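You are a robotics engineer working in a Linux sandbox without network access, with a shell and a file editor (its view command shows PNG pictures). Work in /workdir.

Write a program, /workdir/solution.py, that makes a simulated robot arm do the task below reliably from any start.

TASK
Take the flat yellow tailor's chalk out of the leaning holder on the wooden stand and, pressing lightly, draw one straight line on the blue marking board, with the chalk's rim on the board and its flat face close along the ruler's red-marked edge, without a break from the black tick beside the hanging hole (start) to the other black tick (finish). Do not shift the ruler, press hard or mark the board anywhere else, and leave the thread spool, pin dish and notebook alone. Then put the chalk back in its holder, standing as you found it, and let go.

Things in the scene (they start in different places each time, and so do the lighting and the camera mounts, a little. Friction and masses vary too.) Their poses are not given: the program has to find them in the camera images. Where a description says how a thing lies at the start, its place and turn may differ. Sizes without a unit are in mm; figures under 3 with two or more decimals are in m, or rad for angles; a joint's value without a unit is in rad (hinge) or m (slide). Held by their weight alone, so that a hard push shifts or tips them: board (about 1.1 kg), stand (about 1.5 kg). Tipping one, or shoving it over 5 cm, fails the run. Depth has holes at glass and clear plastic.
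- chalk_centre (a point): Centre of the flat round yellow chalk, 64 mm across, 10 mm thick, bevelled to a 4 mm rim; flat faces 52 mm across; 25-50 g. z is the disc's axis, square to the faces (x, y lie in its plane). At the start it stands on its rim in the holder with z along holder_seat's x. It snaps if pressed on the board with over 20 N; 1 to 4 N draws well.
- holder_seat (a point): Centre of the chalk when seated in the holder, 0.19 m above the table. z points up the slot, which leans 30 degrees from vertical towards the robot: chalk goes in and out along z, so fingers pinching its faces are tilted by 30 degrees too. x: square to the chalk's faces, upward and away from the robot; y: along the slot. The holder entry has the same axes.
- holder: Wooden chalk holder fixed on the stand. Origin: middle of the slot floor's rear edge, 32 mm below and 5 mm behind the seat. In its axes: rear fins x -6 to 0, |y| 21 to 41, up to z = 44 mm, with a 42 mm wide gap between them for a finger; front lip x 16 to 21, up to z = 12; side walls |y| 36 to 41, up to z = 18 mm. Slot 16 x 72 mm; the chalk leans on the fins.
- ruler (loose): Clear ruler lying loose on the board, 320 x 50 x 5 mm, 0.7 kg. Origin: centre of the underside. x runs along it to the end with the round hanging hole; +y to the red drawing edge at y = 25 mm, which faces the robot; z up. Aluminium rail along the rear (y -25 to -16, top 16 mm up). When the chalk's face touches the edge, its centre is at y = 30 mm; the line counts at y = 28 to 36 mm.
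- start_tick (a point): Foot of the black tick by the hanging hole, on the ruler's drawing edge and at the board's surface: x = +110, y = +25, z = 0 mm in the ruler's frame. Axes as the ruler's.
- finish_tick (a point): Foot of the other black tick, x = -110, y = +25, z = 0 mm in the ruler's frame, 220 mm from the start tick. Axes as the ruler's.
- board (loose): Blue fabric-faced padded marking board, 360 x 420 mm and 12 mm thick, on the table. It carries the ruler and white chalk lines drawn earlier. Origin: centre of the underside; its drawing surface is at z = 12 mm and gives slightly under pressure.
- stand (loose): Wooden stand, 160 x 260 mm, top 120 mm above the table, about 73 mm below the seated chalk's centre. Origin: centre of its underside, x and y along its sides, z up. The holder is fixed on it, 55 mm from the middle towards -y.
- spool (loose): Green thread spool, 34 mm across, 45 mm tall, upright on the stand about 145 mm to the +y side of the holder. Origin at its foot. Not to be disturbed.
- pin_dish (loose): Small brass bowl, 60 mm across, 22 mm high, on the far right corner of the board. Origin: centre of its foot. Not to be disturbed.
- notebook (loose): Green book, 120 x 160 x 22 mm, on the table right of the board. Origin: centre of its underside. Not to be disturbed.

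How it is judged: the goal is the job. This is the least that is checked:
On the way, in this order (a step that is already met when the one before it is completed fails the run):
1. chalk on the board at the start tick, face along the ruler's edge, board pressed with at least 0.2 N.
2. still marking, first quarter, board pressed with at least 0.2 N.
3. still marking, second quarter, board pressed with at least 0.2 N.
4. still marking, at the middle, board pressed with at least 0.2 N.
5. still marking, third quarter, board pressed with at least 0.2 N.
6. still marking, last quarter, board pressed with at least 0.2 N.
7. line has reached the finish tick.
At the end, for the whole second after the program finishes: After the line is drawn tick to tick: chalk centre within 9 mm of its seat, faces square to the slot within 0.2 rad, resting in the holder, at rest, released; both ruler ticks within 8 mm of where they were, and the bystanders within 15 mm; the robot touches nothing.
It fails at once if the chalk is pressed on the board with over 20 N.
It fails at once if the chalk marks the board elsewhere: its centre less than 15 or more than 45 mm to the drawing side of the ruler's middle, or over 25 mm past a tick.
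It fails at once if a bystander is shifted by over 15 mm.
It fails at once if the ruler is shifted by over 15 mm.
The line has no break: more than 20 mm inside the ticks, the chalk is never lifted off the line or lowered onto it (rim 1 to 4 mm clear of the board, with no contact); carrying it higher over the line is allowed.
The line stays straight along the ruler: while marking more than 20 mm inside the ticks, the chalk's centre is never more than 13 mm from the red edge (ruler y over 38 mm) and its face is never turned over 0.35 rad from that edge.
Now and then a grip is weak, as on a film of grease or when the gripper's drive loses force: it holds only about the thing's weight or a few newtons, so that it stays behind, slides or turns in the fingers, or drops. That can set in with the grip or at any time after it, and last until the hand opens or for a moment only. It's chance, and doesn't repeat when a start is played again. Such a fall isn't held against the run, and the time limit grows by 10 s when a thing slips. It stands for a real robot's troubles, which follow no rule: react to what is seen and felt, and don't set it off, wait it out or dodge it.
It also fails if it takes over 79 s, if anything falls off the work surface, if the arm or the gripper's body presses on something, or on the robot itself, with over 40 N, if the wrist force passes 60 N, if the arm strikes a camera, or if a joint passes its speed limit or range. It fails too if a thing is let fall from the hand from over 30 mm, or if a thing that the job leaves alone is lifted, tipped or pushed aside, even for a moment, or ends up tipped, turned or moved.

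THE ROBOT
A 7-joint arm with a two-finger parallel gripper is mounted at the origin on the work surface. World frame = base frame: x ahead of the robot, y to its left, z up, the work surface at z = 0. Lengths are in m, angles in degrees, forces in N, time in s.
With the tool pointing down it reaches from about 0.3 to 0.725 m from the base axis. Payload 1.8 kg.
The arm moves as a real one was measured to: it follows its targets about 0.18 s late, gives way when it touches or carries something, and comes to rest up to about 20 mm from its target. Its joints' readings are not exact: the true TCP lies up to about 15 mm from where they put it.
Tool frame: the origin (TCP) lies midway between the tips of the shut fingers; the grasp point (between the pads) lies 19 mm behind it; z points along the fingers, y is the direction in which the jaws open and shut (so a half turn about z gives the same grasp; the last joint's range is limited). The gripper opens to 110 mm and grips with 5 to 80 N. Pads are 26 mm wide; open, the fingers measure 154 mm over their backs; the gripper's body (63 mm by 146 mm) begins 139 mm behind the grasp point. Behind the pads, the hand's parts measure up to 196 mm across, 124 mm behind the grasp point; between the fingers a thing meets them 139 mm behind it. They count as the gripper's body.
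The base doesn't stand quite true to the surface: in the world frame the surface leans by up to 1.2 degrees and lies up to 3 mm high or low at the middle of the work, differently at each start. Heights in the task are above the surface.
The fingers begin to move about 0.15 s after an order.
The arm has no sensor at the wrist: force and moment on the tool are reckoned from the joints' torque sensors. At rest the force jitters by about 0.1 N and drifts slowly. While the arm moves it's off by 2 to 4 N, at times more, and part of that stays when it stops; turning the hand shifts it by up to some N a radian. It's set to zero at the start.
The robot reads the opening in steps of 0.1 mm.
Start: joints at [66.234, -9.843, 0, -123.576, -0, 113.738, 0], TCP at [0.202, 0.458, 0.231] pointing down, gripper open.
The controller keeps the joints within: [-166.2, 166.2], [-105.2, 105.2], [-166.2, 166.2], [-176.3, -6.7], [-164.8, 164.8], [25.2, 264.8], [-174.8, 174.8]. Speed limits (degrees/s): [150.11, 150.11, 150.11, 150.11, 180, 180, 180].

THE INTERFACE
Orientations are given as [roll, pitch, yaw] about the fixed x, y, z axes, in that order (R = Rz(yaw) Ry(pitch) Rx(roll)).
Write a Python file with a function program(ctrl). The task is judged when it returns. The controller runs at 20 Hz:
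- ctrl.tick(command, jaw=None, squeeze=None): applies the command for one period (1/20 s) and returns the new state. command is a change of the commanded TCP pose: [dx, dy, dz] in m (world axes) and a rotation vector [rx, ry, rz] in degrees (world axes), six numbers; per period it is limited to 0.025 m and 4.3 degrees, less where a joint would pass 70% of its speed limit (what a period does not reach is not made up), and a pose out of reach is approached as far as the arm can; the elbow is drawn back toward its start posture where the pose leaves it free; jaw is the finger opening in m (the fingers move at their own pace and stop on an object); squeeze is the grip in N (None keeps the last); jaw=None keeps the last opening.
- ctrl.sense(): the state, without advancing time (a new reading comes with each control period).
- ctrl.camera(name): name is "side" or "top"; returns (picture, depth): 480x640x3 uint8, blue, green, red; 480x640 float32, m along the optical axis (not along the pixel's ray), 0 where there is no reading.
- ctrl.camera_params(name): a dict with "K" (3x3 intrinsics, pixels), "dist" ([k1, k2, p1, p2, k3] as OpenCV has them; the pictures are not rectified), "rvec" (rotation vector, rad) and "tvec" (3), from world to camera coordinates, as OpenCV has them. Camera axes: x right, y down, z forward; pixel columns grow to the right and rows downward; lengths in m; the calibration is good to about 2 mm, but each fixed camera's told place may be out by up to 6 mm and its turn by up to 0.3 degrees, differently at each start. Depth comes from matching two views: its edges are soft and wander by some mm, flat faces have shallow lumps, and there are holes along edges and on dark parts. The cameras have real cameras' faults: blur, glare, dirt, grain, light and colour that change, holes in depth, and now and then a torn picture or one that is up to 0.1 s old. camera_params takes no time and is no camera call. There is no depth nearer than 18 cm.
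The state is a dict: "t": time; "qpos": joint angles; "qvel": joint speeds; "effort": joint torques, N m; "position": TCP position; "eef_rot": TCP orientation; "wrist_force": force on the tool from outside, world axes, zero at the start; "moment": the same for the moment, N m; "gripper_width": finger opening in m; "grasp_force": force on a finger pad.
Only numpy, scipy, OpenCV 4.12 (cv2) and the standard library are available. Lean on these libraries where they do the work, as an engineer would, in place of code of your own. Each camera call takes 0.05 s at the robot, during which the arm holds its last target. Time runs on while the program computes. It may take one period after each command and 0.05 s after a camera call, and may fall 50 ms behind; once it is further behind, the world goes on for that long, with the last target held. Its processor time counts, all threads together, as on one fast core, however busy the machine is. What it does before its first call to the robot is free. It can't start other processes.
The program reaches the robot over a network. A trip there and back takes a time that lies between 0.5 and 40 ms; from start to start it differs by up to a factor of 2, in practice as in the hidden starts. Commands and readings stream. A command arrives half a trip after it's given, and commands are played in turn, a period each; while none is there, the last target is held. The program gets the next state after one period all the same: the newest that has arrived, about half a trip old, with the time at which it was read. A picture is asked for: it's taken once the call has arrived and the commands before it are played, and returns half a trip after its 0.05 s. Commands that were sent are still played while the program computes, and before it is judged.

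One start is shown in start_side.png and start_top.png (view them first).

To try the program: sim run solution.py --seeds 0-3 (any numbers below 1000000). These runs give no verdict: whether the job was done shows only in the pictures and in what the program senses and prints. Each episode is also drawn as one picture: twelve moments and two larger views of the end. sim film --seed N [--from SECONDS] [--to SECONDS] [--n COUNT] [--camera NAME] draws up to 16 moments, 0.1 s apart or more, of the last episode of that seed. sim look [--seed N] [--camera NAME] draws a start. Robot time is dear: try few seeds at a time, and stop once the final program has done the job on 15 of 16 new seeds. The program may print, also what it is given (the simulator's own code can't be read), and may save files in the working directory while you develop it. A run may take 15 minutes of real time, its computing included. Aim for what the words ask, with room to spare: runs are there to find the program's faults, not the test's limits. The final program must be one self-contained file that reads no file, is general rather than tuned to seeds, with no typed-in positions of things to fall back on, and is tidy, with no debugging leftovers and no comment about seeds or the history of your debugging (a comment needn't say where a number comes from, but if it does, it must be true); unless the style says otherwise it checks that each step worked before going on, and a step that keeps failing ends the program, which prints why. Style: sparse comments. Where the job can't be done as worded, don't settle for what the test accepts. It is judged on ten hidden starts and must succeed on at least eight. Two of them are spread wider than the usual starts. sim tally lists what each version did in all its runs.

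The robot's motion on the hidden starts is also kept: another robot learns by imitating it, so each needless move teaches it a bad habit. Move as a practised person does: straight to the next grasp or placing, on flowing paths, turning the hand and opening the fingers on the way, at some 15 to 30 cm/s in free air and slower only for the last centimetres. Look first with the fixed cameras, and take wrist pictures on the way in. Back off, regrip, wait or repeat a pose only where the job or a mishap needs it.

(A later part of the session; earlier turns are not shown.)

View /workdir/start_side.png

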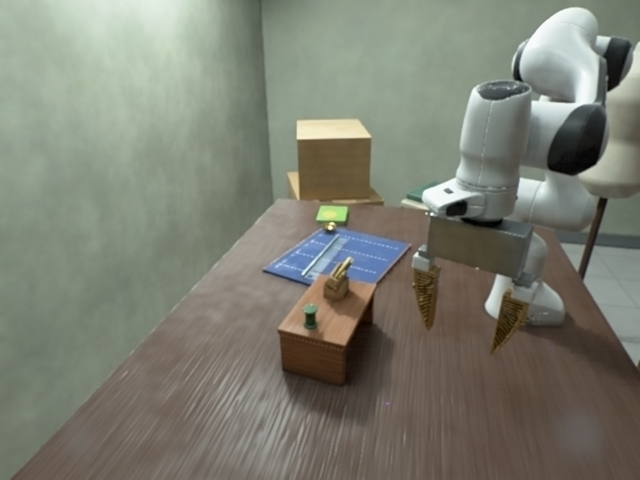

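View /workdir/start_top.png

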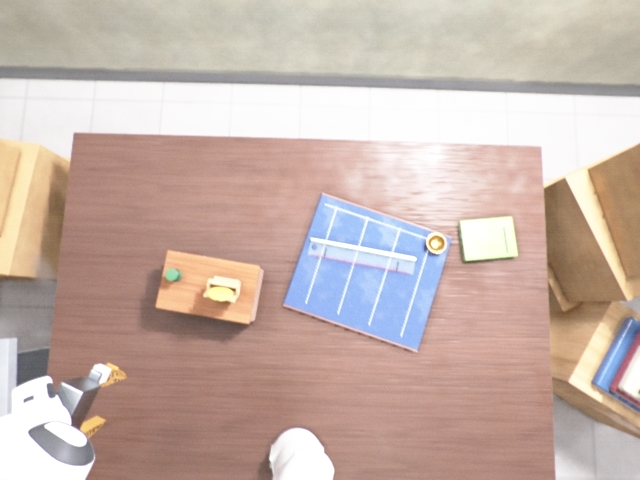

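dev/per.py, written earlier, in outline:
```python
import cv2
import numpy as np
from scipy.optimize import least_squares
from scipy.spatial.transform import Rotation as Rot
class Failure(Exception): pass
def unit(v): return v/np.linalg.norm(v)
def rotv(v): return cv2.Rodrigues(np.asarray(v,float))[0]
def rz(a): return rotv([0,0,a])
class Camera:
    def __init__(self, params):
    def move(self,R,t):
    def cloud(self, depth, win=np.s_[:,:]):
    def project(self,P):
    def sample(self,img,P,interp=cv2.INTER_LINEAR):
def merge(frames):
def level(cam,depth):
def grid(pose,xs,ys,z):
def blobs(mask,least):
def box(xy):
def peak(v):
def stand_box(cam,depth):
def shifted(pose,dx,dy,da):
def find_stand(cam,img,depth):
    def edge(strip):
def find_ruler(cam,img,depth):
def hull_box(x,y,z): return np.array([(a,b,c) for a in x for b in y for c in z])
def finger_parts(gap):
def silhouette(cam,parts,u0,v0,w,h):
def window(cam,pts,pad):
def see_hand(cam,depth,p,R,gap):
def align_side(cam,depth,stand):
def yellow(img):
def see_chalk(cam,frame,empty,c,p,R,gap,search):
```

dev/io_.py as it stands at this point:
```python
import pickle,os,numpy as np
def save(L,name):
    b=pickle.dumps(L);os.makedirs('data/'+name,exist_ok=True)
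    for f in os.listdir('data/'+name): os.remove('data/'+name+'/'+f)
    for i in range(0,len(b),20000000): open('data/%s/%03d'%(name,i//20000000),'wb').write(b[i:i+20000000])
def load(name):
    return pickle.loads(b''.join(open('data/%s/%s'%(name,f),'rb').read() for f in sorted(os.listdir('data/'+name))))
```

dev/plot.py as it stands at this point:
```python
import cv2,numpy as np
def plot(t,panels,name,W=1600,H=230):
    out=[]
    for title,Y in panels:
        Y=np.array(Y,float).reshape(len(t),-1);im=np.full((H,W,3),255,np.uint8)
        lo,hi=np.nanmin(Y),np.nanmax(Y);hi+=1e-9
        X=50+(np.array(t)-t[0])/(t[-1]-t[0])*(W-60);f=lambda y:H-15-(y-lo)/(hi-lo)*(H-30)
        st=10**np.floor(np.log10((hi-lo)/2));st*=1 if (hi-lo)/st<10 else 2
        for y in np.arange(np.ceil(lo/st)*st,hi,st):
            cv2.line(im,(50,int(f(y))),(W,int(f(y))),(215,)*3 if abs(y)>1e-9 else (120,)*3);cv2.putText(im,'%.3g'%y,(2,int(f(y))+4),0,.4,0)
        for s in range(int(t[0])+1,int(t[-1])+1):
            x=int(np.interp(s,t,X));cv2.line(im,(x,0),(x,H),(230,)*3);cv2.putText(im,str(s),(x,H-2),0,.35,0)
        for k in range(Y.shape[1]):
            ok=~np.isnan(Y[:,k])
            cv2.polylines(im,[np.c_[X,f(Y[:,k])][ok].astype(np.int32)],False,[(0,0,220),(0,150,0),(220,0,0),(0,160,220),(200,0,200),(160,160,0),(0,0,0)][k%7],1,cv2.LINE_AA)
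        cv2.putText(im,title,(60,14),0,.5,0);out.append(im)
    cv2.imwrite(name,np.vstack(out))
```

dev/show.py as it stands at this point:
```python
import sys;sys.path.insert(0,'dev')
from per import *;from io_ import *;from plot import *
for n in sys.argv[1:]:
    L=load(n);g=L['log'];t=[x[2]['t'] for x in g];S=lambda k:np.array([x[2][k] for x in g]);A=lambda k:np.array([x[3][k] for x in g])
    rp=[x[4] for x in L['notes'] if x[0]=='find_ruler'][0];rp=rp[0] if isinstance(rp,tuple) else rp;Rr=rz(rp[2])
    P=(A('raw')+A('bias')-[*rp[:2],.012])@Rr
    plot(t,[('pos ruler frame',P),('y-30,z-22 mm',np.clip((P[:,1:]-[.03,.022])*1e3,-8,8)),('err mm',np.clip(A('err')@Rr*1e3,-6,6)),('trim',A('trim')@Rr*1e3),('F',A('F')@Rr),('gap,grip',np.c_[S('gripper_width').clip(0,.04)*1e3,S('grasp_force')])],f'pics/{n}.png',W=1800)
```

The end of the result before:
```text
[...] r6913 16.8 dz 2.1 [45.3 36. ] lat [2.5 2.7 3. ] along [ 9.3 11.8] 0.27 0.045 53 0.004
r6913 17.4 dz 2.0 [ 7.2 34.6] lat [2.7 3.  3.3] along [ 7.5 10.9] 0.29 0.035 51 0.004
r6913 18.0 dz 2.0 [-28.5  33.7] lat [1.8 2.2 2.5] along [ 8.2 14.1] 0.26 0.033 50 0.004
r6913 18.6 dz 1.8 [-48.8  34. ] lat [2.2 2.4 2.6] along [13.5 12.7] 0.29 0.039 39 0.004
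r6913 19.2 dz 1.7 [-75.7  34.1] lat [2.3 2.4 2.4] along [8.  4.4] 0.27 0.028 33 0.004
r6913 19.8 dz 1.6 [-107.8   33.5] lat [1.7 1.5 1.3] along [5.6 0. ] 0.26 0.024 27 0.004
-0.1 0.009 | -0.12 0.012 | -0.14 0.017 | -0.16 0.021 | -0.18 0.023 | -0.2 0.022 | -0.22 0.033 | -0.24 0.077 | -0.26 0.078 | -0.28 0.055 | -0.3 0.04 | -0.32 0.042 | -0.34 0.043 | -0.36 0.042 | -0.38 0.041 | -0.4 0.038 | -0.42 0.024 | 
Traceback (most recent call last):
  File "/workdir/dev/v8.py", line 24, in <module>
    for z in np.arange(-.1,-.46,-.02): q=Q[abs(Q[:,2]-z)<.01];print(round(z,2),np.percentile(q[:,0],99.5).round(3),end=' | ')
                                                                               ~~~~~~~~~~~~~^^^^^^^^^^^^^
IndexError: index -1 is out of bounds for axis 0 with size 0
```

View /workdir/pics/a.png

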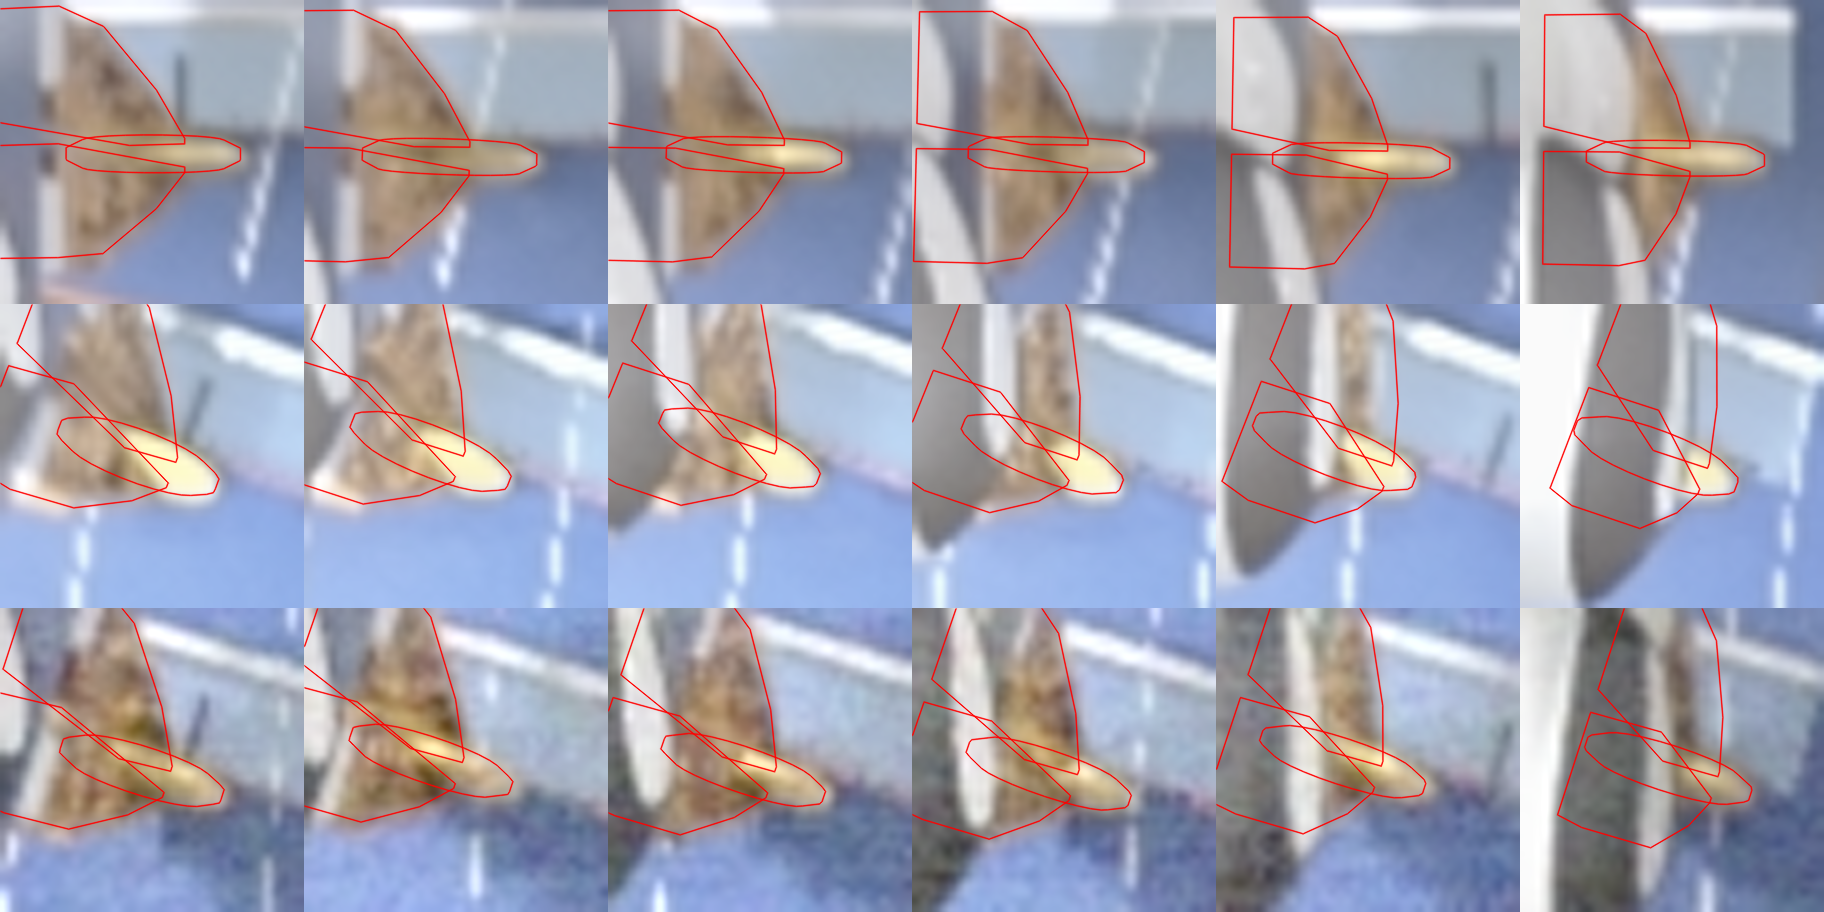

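```bash
cd /workdir; cat > dev/a_vision.py <<'E'
"""Take the chalk from its holder, draw a line along the ruler and put the chalk back.

All poses are in a table frame: the world frame levelled so that the table is z = 0.
A flat pose is (x, y, yaw). Lengths are in m, angles in rad.
"""
from collections import deque

import cv2
import numpy as np
from scipy.ndimage import gaussian_filter1d, uniform_filter1d
from scipy.optimize import least_squares
from scipy.spatial.transform import Rotation

cv2.setNumThreads(1)

DT = 0.05
UP = np.array([0.0, 0.0, 1.0])

RADIUS = 0.032
BOARD_TOP = 0.012
STAND_TOP = 0.120
SEAT = np.array([-0.0117, -0.055, 0.193])  # in the stand's frame
SLOT_LEAN = np.radians(30)
TICK = 0.110

GRIP_DEPTH = 0.008  # fingertips past the chalk's centre
SQUEEZE = 30
OPEN = 0.036
PEN_LEAN = np.radians(24)  # about the chalk's axis, so that the top camera sees past the wrist
LINE_Y = 0.032
OVERRUN = 0.004
PRESS = 2.8
DRAW_SPEED = 0.04


class Failure(Exception):
    pass


class Dropped(Exception):
    pass


def norm(v):
    return float(np.linalg.norm(v))


def unit(v):
    return v / norm(v)


def turn(rotvec):
    return cv2.Rodrigues(np.asarray(rotvec, float))[0]


def rotvec_of(R):
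    return Rotation.from_matrix(R).as_rotvec()


def place(pose, points):
    return np.asarray(points) @ turn(UP * pose[2]).T + [pose[0], pose[1], 0]


def local(pose, points):
    return (points - np.array([pose[0], pose[1], 0])) @ turn(UP * pose[2])


def shifted(pose, dx, dy, dyaw):
    return np.r_[place(pose, [dx, dy, 0])[:2], pose[2] + dyaw]


def peak(values, at):
    """Where the sampled values are greatest, between samples."""
    i = int(np.clip(np.argmax(values), 1, len(values) - 2))
    a, b, c = values[i - 1:i + 2]
    return at[i] + (at[1] - at[0]) * np.clip(0.5 * (a - c) / min(a - 2 * b + c, -1e-9), -1, 1)


def cuboid(xs, ys, zs):
    return np.array([(x, y, z) for x in xs for y in ys for z in zs])


# Convex parts in tool axes; a finger's y counts from its pad.
DISC = np.array([(r * np.cos(a), y, r * np.sin(a)) for a in np.arange(24) * np.pi / 12
                 for y, r in ((-0.005, 0.026), (-0.002, RADIUS), (0.002, RADIUS), (0.005, 0.026))])
FINGER = np.array([(side * x, y, z) for side in (-1, 1) for x, y, z in (
    (0.009, 0, 0), (0.009, 0.002, 0), (0.012, 0.017, -0.032), (0.013, 0.035, -0.08),
    (0.013, 0.038, -0.118), (0.013, 0, -0.118))])
KNUCKLE = cuboid((-0.016, 0.016), (0.011, 0.041), (-0.139, -0.117))
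BODY = cuboid((-0.0315, 0.0315), (-0.073, 0.073), (-0.228, -0.158))


def pair(part, p, R, gap):
    return [((part + [0, gap / 2, 0]) * [1, side, 1]) @ R.T + p for side in (-1, 1)]


# ---------------------------------------------------------------- vision

class Camera:
    def __init__(self, params):
        self.K, self.dist = np.array(params["K"]), np.array(params["dist"])
        self.R = turn(params["rvec"])
        self.centre = -self.R.T @ np.ravel(params["tvec"])
        pixels = np.dstack(np.meshgrid(np.arange(640.0), np.arange(480.0))).reshape(-1, 1, 2)
        xy = cv2.undistortPoints(pixels, self.K, self.dist).reshape(480, 640, 2)
        self.rays = np.dstack([xy, np.ones((480, 640))]).astype(np.float32)

    def move(self, R, t):
        self.R, self.centre = self.R @ R.T, R @ self.centre + t

    def cloud(self, depth, win=np.s_[:, :]):
        """Points in the table frame; NaN where there is no depth."""
        d = np.where(depth[win] > 0, depth[win], np.nan)
        return (self.rays[win] * d[..., None]) @ self.R + self.centre

    def on_plane(self, win, z):
        rays = self.rays[win] @ self.R
        return self.centre + rays * (z - self.centre[2]) / rays[..., 2:]

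    def project(self, points):
        q = (points - self.centre) @ self.R.T
        uv = cv2.projectPoints(q.reshape(-1, 3), np.zeros(3), np.zeros(3), self.K, self.dist)[0]
        return uv.reshape(q.shape[:-1] + (2,))

    def patch(self, image, pose, xs, ys, z):
        x, y = np.meshgrid(xs, ys)
        uv = self.project(place(pose, np.dstack([x, y, np.full_like(x, z)])))
        return cv2.remap(image, uv.astype(np.float32), None, cv2.INTER_LINEAR)

    def window(self, points, pad):
        uv = self.project(np.atleast_2d(points))
        u0, v0 = np.maximum(uv.min(0).astype(int) - pad, 0)
        u1, v1 = np.minimum(uv.max(0).astype(int) + pad, [640, 480])
        return np.s_[v0:v1, u0:u1]

    def silhouette(self, parts, win):
        rows, cols = win
        size = (cols.stop - cols.start, rows.stop - rows.start)
        mask = np.zeros((size[1] * 4, size[0] * 4), np.uint8)
        for part in parts:
            uv = (self.project(part) - [cols.start, rows.start] + 0.5) * 4 - 0.5
            cv2.fillConvexPoly(mask, cv2.convexHull(np.int32(np.round(uv * 16))), 255, shift=4)
        return cv2.resize(mask, size, interpolation=cv2.INTER_AREA).astype(np.float32) / 255


def merge(frames):
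    depths = np.array([depth for _, depth in frames])
    count = (depths > 0).sum(0)
    depth = np.where(2 * count > len(frames), depths.sum(0) / np.maximum(count, 1), 0)
    return np.mean([image for image, _ in frames], 0, dtype=np.float32), depth.astype(np.float32)


def blobs(mask, least):
    n, labels, stats, _ = cv2.connectedComponentsWithStats(mask.astype(np.uint8))
    return [labels == i for i in range(1, n) if stats[i, cv2.CC_STAT_AREA] > least]


def grown(mask, size):
    return cv2.dilate(mask.astype(np.uint8), np.ones((size, size))) > 0


def blur(image, sigma):
    return cv2.GaussianBlur(image, (0, 0), sigma)


def rectangle(points):
    """Flat pose, width and length of the enclosing rectangle; the pose's x is the short side."""
    (x, y), (w, h), yaw = cv2.minAreaRect(points[:, :2].astype(np.float32))
    if w > h:
        w, h, yaw = h, w, yaw + 90
    return np.array([x, y, np.radians((yaw + 90) % 180 - 90)]), w, h


def level(cam, depth):
    """Move the camera into the table frame and return that rigid motion."""
    P = cam.cloud(depth, np.s_[::4, ::4]).reshape(-1, 3)
    P = P[(abs(P[:, 2]) < 0.035) & (abs(P[:, 0] - 0.5) < 0.35) & (abs(P[:, 1]) < 0.6)]
    if len(P) < 500:
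        raise Failure("the table is not in view")
    A = np.c_[P[:, :2], np.ones(len(P))]
    keep = np.ones(len(P), bool)
    for tolerance in (0.012, 0.008, 0.005, 0.004, 0.003, 0.003):
        plane = np.linalg.lstsq(A[keep], P[keep, 2], rcond=None)[0]
        keep = abs(P[:, 2] - A @ plane) < tolerance
    R, t = turn([-plane[1], plane[0], 0]), -plane[2] * UP
    cam.move(R, t)
    return R, t


def stand_top(cloud):
    for blob in blobs(abs(cloud[..., 2] - STAND_TOP) < 0.008, 1000):
        pose, w, h = rectangle(cloud[blob])
        if abs(w - 0.16) < 0.02 and abs(h - 0.26) < 0.03:
            return pose, cloud[blob]
    raise Failure("the stand was not found")


def find_stand(cam, image, depth):
    pose = stand_top(cam.cloud(depth))[0]
    d = np.arange(-0.006, 0.0061, 0.0005)
    span = np.linspace(-0.055, 0.055, 30)

    def edge(xs, ys, axis):
        profile = cam.patch(image, pose, xs, ys, STAND_TOP).mean(axis)
        return peak(np.linalg.norm(np.gradient(profile, axis=0), axis=1), d)

    sides = np.array([[edge(x + d, y + span, 0) for y in (-0.065, 0.065)] for x in (-0.08, 0.08)])
    ends = [edge(span, y + d, 1) for y in (-0.13, 0.13)]
    return shifted(pose, sides.mean(), np.mean(ends), np.mean(sides[:, 0] - sides[:, 1]) / 0.13)


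def align_on_stand(cam, depth, stand):
    """Shift the side camera so that it sees the stand where the top camera does."""
    cloud = cam.cloud(depth)
    top = local(stand, stand_top(cloud)[1])
    rows = [top[abs(top[:, 1] - y) < 0.0075, 0] for y in np.arange(-0.11, 0.12, 0.015)]
    middles = [(r.min() + r.max()) / 2 for r in rows if len(r) and np.ptp(r) > 0.145]
    P = local(stand, cloud.reshape(-1, 3))
    end = P[(abs(P - [0, 0.13, 0.07]) < [0.06, 0.025, 0.035]).all(1), 1]
    if len(middles) < 3 or len(end) < 50:
        raise Failure("the side camera has no clear view of the stand")
    cam.move(np.eye(3), -turn(UP * stand[2]) @ [np.median(middles), np.median(end) - 0.13, 0])


def find_ruler(cam, image, depth):
    """The clear ruler is a hole in the depth; its bright rail and black ticks refine the pose."""
    hole = cv2.morphologyEx((depth == 0).astype(np.uint8), cv2.MORPH_CLOSE, np.ones((3, 3)))
    for blob in blobs(cv2.morphologyEx(hole, cv2.MORPH_OPEN, np.ones((5, 5))), 500):
        pose, w, h = rectangle(cam.on_plane(blob, BOARD_TOP + 0.005))
        if abs(h - 0.32) < 0.025 and abs(w - 0.045) < 0.02 and norm(pose[:2]) < 0.9:
            break
    else:
        raise Failure("the ruler was not found")
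    pose = shifted(pose, 0.004, 0, np.pi / 2)
    d = np.arange(-0.012, 0.0121, 0.0005)
    xs = np.linspace(-0.15, 0.15, 200)
    x = xs.reshape(10, -1).mean(1)
    for _ in range(2):
        rail = cam.patch(image, pose, xs, d - 0.0205, BOARD_TOP + 0.016)[..., 1:].mean(2)
        rail = gaussian_filter1d(rail.reshape(len(d), 10, -1).mean(2), 6, axis=0, mode="nearest")
        y = np.array([peak(profile, d) for profile in rail.T])
        fit = least_squares(lambda c: c[0] * x + c[1] - y, [0, np.median(y)], loss="cauchy", f_scale=0.0005)
        ticks = sum(cam.patch(image, pose, at + d, np.linspace(-0.005, 0.018, 16), BOARD_TOP + 0.005)
                    for at in (-TICK, TICK))
        pose = shifted(pose, peak(-ticks.mean((0, 2)), d), fit.x[1], fit.x[0])
    if np.median(abs(fit.fun)) > 0.001:
        raise Failure("the ruler's rail is not clear in the picture")
    return pose


def see_hand(cam, depth, p, R, gap):
    """True TCP from the open fingers' outline and range in the depth, or None."""
    reach = 12
    steps = np.arange(-reach, reach + 1.0)
    inner = np.s_[reach:-reach, reach:-reach]
    for _ in range(3):
        fingers, knuckles = pair(FINGER, p, R, gap), pair(KNUCKLE, p, R, gap)
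        win = cam.window(np.vstack(fingers + knuckles), reach + 6)
        Q = (cam.cloud(depth, win) - p) @ R
        near = (abs(Q - [0, 0, -0.0875]) < [0.04, gap / 2 + 0.065, 0.1025]).all(2)
        seen = np.where(depth[win] > 0, near, 0.35).astype(np.float32)
        model = cam.silhouette(fingers + knuckles + [BODY @ R.T + p], win)
        use = grown(cam.silhouette(fingers, win) > 0.5, 11)[inner].astype(np.float32)
        cost = cv2.matchTemplate(blur(seen, 1.2), blur(model, 1.2)[inner], cv2.TM_SQDIFF, mask=use)
        row, col = np.unravel_index(cost.argmin(), cost.shape)
        sight = p - 0.05 * R[:, 2] - cam.centre
        shift = cam.R.T @ [peak(-cost[row], steps), peak(-cost[:, col], steps), 0]
        shift *= cam.R[2] @ sight / cam.K[0, 0]
        flank = cam.silhouette([f[(f - p) @ R[:, 0] > 0] for f in fingers], win)
        flank = np.roll(~grown(flank < 0.9, 4), (row - reach, col - reach), (0, 1)) & near
        if flank.sum() < 30:
            return None
        p = p + shift + sight * (np.median(Q[flank][:, 0]) - 0.013 - shift @ R[:, 0]) / (sight @ R[:, 0])
    return p if cost.min() < 0.05 * use.sum() else None


def yellowness(image):
    blue, green = image[..., 0].astype(np.float32), image[..., 1].astype(np.float32)
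    return (green - blue) / (green + blue + 10)


def see_chalk(cam, frame, empty, c, p, R, gap):
    """Centre of the held chalk over the board, given its height c[2], or None."""
    image, depth = frame
    reach = 8
    inner = np.s_[reach:-reach, reach:-reach]
    win = cam.window(c, 25)
    seen, back = yellowness(image[win]), yellowness(empty[win])
    free = ~grown(cam.cloud(depth, win)[..., 2] > c[2] + 0.1, 7)
    across = unit(R[:, 1] * [1, 1, 0])
    axes = np.array([np.cross(across, UP), across])
    pixels = (cam.project(c + 0.001 * axes) - cam.project(c)) / 0.001

    def layers(offset):
        fingers = pair(FINGER, p + offset @ axes, R, gap)
        if (cam.centre - c) @ across > 0:
            fingers.reverse()
        near, far = (cam.silhouette([f], win) for f in fingers)
        disc = cam.silhouette([DISC @ R.T + c + offset @ axes], win) * (1 - near)
        return blur(disc, 0.9), blur(np.minimum(near + far * (1 - disc), 1), 0.9)

    def slope(layer):
        return -np.dstack(np.gradient(layer)[::-1]) @ pixels.T

    disc, fingers = layers(np.zeros(2))
    score = cv2.matchTemplate(seen, (disc + 0.8 * fingers)[inner], cv2.TM_CCOEFF_NORMED,
                              mask=grown(disc > 0.3, 9)[inner].astype(np.float32))
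    row, col = np.unravel_index(np.nan_to_num(score, posinf=0).argmax(), score.shape)
    offset = np.linalg.solve(pixels.T, [col - reach, row - reach])
    for _ in range(5):
        disc, fingers = layers(offset)
        use = free & grown(disc > 0.3, 9)
        if disc[use].sum() < 20:
            return None
        rest = 1 - disc - fingers
        A = np.dstack([disc, fingers, rest, rest * back])[use]
        k = np.linalg.lstsq(A, seen[use], rcond=None)[0]
        ground = (k[2] + k[3] * back)[..., None]
        # The chalk may slide along the pads, so the fingers only count across them.
        M = np.c_[A, ((k[0] - ground) * slope(disc) + (k[1] - ground) * slope(fingers) * [0, 1])[use]]
        step = np.linalg.solve(M.T @ M + np.diag([1e-3] * 4 + [20, 20]), M.T @ seen[use])[4:]
        offset += np.clip(step, -0.004, 0.004)
    contrast = k[0] - ground[use].mean()
    clear = contrast > max(0.08, 3 * np.std(seen[use] - A @ k)) and norm(step) < 0.0015
    return c + offset @ axes if clear else None


def is_seated(cam, image, before, seat, R):
    """Whether the chalk shows in its holder as it did at the start."""
    win = cam.window(seat, 20)
    disc = cam.silhouette([DISC @ R.T + seat], win) > 0.5
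    inner = np.s_[5:-5, 5:-5]
    now, then = (blur(2 * a[..., 1] - a[..., 0] - a[..., 2], 1.0)
                 for a in (image[win].astype(np.float32), before[win]))
    score = cv2.matchTemplate(now, then[inner], cv2.TM_CCOEFF_NORMED, mask=grown(disc, 7)[inner].astype(np.float32))
    return np.nan_to_num(score)[3:-3, 3:-3].max()

E
cat > dev/b_motion.py <<'E'

# ---------------------------------------------------------------- motion

class Arm:
    """Follows a goal with the measured TCP. bias is the true TCP less its reading."""

    def __init__(self, ctrl, to_table):
        self.ctrl, self.to_table = ctrl, to_table
        self.history = deque(maxlen=40)
        self._read(ctrl.sense())
        self.ref, self.cmd, self.model = (self.raw.copy() for _ in range(3))
        self.bias, self.model_speed, self.err, self.trim, self.twist = (np.zeros(3) for _ in range(5))
        self.ref_R, self.turned_at = self.R, self.t
        self.sent = deque([(self.t, self.ref)], maxlen=8)
        self.holding = False

    @property
    def p(self):
        return self.raw + self.bias

    @property
    def goal(self):
        return self.ref + self.bias

    def _read(self, state):
        R, t = self.to_table
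        self.t, self.gap, self.grip = state["t"], state["gripper_width"], state["grasp_force"]
        self.raw = R @ state["position"] + t
        self.R = R @ Rotation.from_euler("xyz", state["eef_rot"], degrees=True).as_matrix()
        self.F = R @ state["wrist_force"]
        self.history.append((self.t, self.raw, self.F))

    def raw_at(self, t):
        times, raws, _ = zip(*self.history)
        return np.array([np.interp(t, times, axis) for axis in np.transpose(raws)])

    def mean_force(self, n):
        return np.mean([force for _, _, force in list(self.history)[-n:]], 0)

    def _follow_model(self, since):
        """Where a frictionless arm with the same lag would be by now."""
        times, refs = zip(*self.sent)
        n = max(round((self.t - since) / 0.0125), 1)
        h = (self.t - since) / n
        for i in range(n):
            u = np.array([np.interp(since + i * h - 0.1, times, axis) for axis in np.transpose(refs)])
            self.model_speed = self.model_speed + h * (110 * (u - self.model) - 14 * self.model_speed)
            self.model = self.model + h * self.model_speed

    def step(self, p=None, R=None, servo=(1, 1, 1), jaw=None):
        """One period towards the goal. Axes with servo 0 are left to give way."""
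        R = self.ref_R if R is None else R
        spin = rotvec_of(R @ self.ref_R.T)
        if norm(spin) > 1e-6:
            self.turned_at = self.t
        if p is not None:
            self.ref = p - self.bias
        self.ref_R = R

        dt = min(self.t - self.sent[-1][0], 3 * DT) or DT
        err = self.model - self.raw
        gain = np.array(servo) / (1 + (norm(self.model_speed) / 0.1) ** 2)
        self.trim = self.trim + 3.5 * dt * gain * err
        # A sticking wrist joint shows as a tilt of the hand before it has carried the tip far.
        twist = np.cross(rotvec_of(self.R @ R.T), 0.27 * R[:, 2])
        twist = self.twist + 0.5 * (twist - self.twist)
        if self.t - self.turned_at > 0.5:
            self.trim = self.trim - gain * (twist - self.twist)
        self.trim = np.clip(self.trim, -0.025, 0.025)
        change = self.ref + self.trim + gain * (0.35 * err + 0.03 * (err - self.err) / dt) - self.cmd
        change *= min(1, 0.024 / max(norm(change), 1e-9))
        self.cmd, self.err, self.twist = self.cmd + change, err, twist

        since, back = self.t, self.to_table[0].T
        self.sent.append((since, self.ref))
        self._read(self.ctrl.tick(np.r_[back @ change, np.degrees(back @ spin)], jaw=jaw, squeeze=SQUEEZE))
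        self._follow_model(since)
        if self.holding and self.gap < 0.003:
            self.holding = False
            raise Dropped

    def look(self, name):
        """A picture and the TCP reading at the time it was taken."""
        since = self.t
        frame = self.ctrl.camera(name)
        self._read(self.ctrl.sense())
        self._follow_model(since)
        return frame, self.raw_at(self.t - 0.07)

    def move(self, points, R=None, speed=0.28, slow=(0, 0), straight=(0, 0), jaw=None, stop=None):
        """Glide through the points with rounded corners; True if stop() ended it early.

        slow: lengths at the start and end taken gently; straight: those in which the hand does not turn.
        """
        points = np.vstack([self.goal, points])
        knots = np.r_[0, np.cumsum(np.linalg.norm(np.diff(points, axis=0), axis=1))]
        length = max(knots[-1], 1e-6)
        arc = np.linspace(0, length, int(length / 0.001) + 2)
        path = np.pad([np.interp(arc, knots, axis) for axis in points.T], ((0, 0), (50, 50)),
                      "reflect", reflect_type="odd")
        path = uniform_filter1d(uniform_filter1d(path, 41), 41)[:, 50:-50]
        R0 = self.ref_R
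        spin = np.zeros(3) if R is None else rotvec_of(R @ R0.T)
        if sum(straight) > 0.6 * length:
            straight = (0.2 * length, 0.2 * length)
        turning = length - sum(straight)
        speed = min(speed, 0.7 * turning / max(norm(spin), 1e-6))
        s = v = 0.0
        while s < length:
            left = length - s
            limits = [speed, v + 0.6 * DT, np.sqrt(0.01 ** 2 + 0.6 * left)]
            if slow[0]:
                limits.append(np.sqrt(0.08 ** 2 + 1.2 * max(s - slow[0], 0)))
            if slow[1]:
                limits.append(np.sqrt(0.06 ** 2 + 0.7 * max(left - slow[1], 0)))
            if left < slow[1]:
                astray = norm(np.cross(self.err, unit(points[-1] - points[-2])))
                limits.append(0.06 / (1 + (astray / 0.004) ** 4) + 0.005)
            v = min(limits)
            s = min(s + v * DT, length)
            f = np.clip((s - straight[0]) / turning, 0, 1)
            self.step(np.array([np.interp(s, arc, axis) for axis in path]),
                      turn(spin * f * f * (3 - 2 * f)) @ R0, jaw=jaw)
            if stop and stop():
                return True
        return False

    def settle(self, tolerance, limit=1.0, stop=None):
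        end = self.t + limit
        while self.t < end and max(norm(self.ref - self.raw), 0.1 * norm(self.model_speed)) > tolerance:
            self.step()
            if stop and stop():
                return True
        return False

    def halt(self):
        """Give up the rest of a move and stay where the arm is."""
        self.ref, self.model, self.model_speed = self.raw.copy(), self.raw.copy(), np.zeros(3)
        self.sent = deque([(self.t, self.ref)], maxlen=8)
        self.err = np.zeros(3)

    def close(self):
        for i in range(20):
            self.step(jaw=0.0, servo=(0, 0, 0))
            if i > 3 and (self.grip > 0.8 * SQUEEZE or self.gap < 0.002):
                break

    def release(self, gap):
        self.holding = False
        for _ in range(20):
            self.step(jaw=gap, servo=(0, 0, 0))
            if self.gap > gap - 0.003:
                return
        raise Failure("the fingers do not open")

E
cat > dev/c_job.py <<'E'

# ---------------------------------------------------------------- the job

class Job:
    def __init__(self, ctrl):
        params = {name: ctrl.camera_params(name) for name in ("top", "side")}
        self.top, self.side = Camera(params["top"]), Camera(params["side"])
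        self.empty, depth = merge([ctrl.camera("top") for _ in range(4)])
        side_depth = merge([ctrl.camera("side") for _ in range(3)])[1]
        to_table = level(self.top, depth)
        level(self.side, side_depth)
        self.stand = find_stand(self.top, self.empty, depth)
        self.ruler = find_ruler(self.top, self.empty, depth)
        align_on_stand(self.side, side_depth, self.stand)
        self.arm = arm = Arm(ctrl, to_table)
        p = see_hand(self.side, side_depth, arm.p - 0.008 * UP, arm.R, arm.gap)
        if p is not None:
            arm.bias = p - arm.raw

        self.seat = place(self.stand, SEAT)
        self.slot = turn(UP * self.stand[2]) @ turn([0, -SLOT_LEAN, 0])
        self.slot_R = self.slot[:, [1, 0, 2]] * [1, 1, -1]
        self.axes = turn(UP * self.ruler[2])
        self.pen_R = turn(self.axes[:, 1] * PEN_LEAN) @ (self.axes * [1, -1, -1])
        self.in_hand = np.array([0, 0, -GRIP_DEPTH])

    def at_slot(self, x, z):
        return self.seat + self.slot @ [x, 0, z] - self.slot_R @ self.in_hand

    def at_ruler(self, x, y, clear):
        return place(self.ruler, [x, y, BOARD_TOP + RADIUS + clear]) - self.pen_R @ self.in_hand

    def chalk(self):
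        x, y, z = local(self.ruler, self.arm.p + self.arm.R @ self.in_hand)
        return np.array([x, y, z - BOARD_TOP - RADIUS])

    def between(self):
        return (0.7 * self.at_ruler(TICK, LINE_Y, 0) + 0.3 * self.seat) * [1, 1, 0] + 0.2 * UP

    def locate_hand(self):
        arm, found = self.arm, []
        for _ in range(6):
            (_, depth), raw = arm.look("side")
            p = see_hand(self.side, depth, raw + arm.bias, arm.R, arm.gap)
            if p is not None:
                found.append(p - raw)
            if len(found) > 1 and norm(found[-1] - found[-2]) < 0.003:
                arm.bias = np.mean(found[-2:], 0)
                return
        raise Failure("the fingers were not found in the side picture")

    def chalk_error(self):
        arm = self.arm
        frame, raw = arm.look("top")
        p = raw + arm.bias
        c = p + arm.R @ self.in_hand
        seen = see_chalk(self.top, frame, self.empty, c, p, arm.R, arm.gap)
        return None if seen is None else seen - c

    def locate_chalk(self):
        found = []
        for _ in range(6):
            error = self.chalk_error()
            if error is not None:
                found.append(error)
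            if len(found) > 1 and norm(found[-1] - found[-2]) < 0.0025:
                self.arm.bias = self.arm.bias + np.mean(found[-2:], 0)
                return
        raise Failure("the chalk was not found between the fingers")

    def pick(self):
        arm = self.arm
        arm.move([self.at_slot(0.002, 0.11), self.at_slot(0.002, 0.066)], self.slot_R, straight=(0, 0.03), jaw=OPEN)
        arm.settle(0.006)
        self.locate_hand()
        arm.move([self.at_slot(0.002, 0.04), self.at_slot(0.002, 0)], slow=(0, 0.025), speed=0.12)
        arm.settle(0.0015)
        arm.close()
        arm.holding = True
        self.slot_bias = self.at_slot(0.002, 0) - arm.ref

    def carry(self):
        arm = self.arm
        arm.move([self.at_slot(0.003, 0.07), self.between(), self.at_ruler(TICK + OVERRUN, 0.035, 0.07),
                  self.at_ruler(TICK + OVERRUN, 0.035, 0.03)], self.pen_R, slow=(0.02, 0), straight=(0.05, 0.03))
        arm.settle(0.006)
        self.locate_chalk()

    def touch_down(self):
        arm = self.arm
        start, forces = arm.goal, []
        target = self.at_ruler(TICK + OVERRUN, LINE_Y + 0.001, 0)
        z = start[2]
        for i in range(120):
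            z -= np.clip(2.0 * (z - target[2] - 0.002), 0.012, 0.04) * DT
            arm.step(np.r_[(start + (target - start) * min((i + 1) / 8, 1))[:2], z])
            forces.append(arm.F)
            if i > 7:
                self.free_force = np.median(forces[-20:-3], 0)
                if arm.mean_force(2)[2] - self.free_force[2] > 1.6:
                    break
            if self.chalk()[2] < -0.012:
                raise Failure("no board")
        print("touch", np.round(self.chalk() * 1e3, 1), self.free_force.round(1))
        arm.bias = arm.bias - UP * self.chalk()[2]

    def draw(self):
        arm = self.arm
        x, z, v = TICK + OVERRUN, arm.goal[2], 0.0
        looked = last = arm.t
        while self.chalk()[0] > -TICK - OVERRUN + 0.002:
            dt, last = arm.t - last or DT, arm.t
            force = (arm.F - self.free_force) @ self.axes
            v = min(v + 0.03 * dt, DRAW_SPEED)
            x = max(x - v * dt, -TICK - OVERRUN)
            z += 0.003 * (force[2] - PRESS) * dt
            arm.step(np.r_[self.at_ruler(x, LINE_Y, 0)[:2], z], servo=(1, 1, 0))
            if arm.t - looked > 0.45:
                looked = arm.t
                error = self.chalk_error()
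                if error is not None:
                    across = self.axes[:, 1]
                    arm.bias = arm.bias + 0.4 * np.clip(error @ across, -0.002, 0.002) * across

    def put_back(self):
        arm = self.arm
        arm.ref[2] = arm.raw[2]
        lift = arm.goal + self.axes @ [0, 0.005, 0.045]
        shift = arm.bias - self.slot_bias
        arm.move([lift, self.between() + 0.02 * UP, self.at_slot(0.003, 0.09) + shift, self.at_slot(0.003, 0.012) + shift,
                  self.at_slot(0.0015, 0.001) + shift], self.slot_R, slow=(0.008, 0.05), straight=(0.03, 0.08))
        arm.bias = self.slot_bias
        arm.settle(0.0015)
        arm.release(OPEN)
        arm.move([self.at_slot(0.002, 0.085)], slow=(0.02, 0))
        arm.settle(0.006)
        print("seated", is_seated(self.top, arm.look("top")[0][0], self.empty, self.seat, self.slot_R))


def program(ctrl):
    try:
        job = Job(ctrl)
        job.pick()
        job.carry()
        job.touch_down()
        job.draw()
        job.put_back()
    except Failure as why:
        print("stopped:", why)
E
cat > dev/build.sh <<'E'
cd /workdir; cat dev/a_vision.py dev/b_motion.py dev/c_job.py > solution.py; cat solution.py dev/wrap.py > dev/t.py
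E
cat > dev/show.py <<'E'
import sys;sys.path.insert(0,'dev')
from per import *;from io_ import *;from plot import *
for n in sys.argv[1:]:
    L=load(n);g=L['log'];t=[x[2]['t'] for x in g];S=lambda k:np.array([x[2][k] for x in g]);A=lambda k:np.array([x[3][k] for x in g])
    rp=[x[4] for x in L['notes'] if x[0]=='find_ruler'][0];Rr=rz(rp[2])
    P=(A('raw')+A('bias')-A('R')[:,:,2]*.008-[*rp[:2],.012])@Rr
    V=np.full(len(t),np.nan)
    for x in L['notes']:
        if x[0]=='see_chalk' and x[4] is not None: V[min(np.searchsorted(t,x[1]),len(t)-1)]=((x[4]-[*rp[:2],0])@Rr)[1]
    plot(t,[('pos ruler frame',P),('y-32,z-32,seen y mm',np.clip(np.c_[P[:,1:]-[.032,.032],V-.032]*1e3,-8,8)),('err mm',np.clip(A('err')@Rr*1e3,-6,6)),('trim',A('trim')@Rr*1e3),('F',A('F')@Rr),('gap,grip',np.c_[S('gripper_width').clip(0,.04)*1e3,S('grasp_force')])],f'pics/{n}.png',W=1800,H=200)
E
sh dev/build.sh; sim run dev/t.py --seeds 0-2; python3 dev/show.py r8428 r6709 r6913
```

View /workdir/pics/r8428.png

View /workdir/pics/r6913.png

```text
seed 0: ran (25.13 s, 0.27 s of it while the program computed)
  peaks (forces smoothed over 0.04 s; joint_speed as a share of its limit): {'wrist_N': 4.84, 'joint_speed': 0.28}
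  printed:
    touch [113.8  31.1  -5.9] [-4.  -1.1 -3. ]
    seated 0.9925249
    LOG r8428 T=23.4
seed 1: ran (23.96 s, 0.33 s of it while the program computed)
  peaks (forces smoothed over 0.04 s; joint_speed as a share of its limit): {'wrist_N': 4.86, 'joint_speed': 0.47}
  printed:
    touch [114.7  31.7  -2. ] [0.8 2.4 1.2]
    seated 0.967375
    LOG r6709 T=22.3
seed 2: ran (26.01 s, 0.28 s of it while the program computed)
  peaks (forces smoothed over 0.04 s; joint_speed as a share of its limit): {'wrist_N': 4.41, 'joint_speed': 0.21}
  printed:
    touch [114.1  31.9  -4.9] [ 0.2 -0.4 -0.6]
    seated 0.9894014
    LOG r6913 T=24.3
seed 0 drawn, picture: /workdir/pics/film_20_0.png
seed 1 drawn, picture: /workdir/pics/film_20_1.png
seed 2 drawn, picture: /workdir/pics/film_20_2.png
3 run
```

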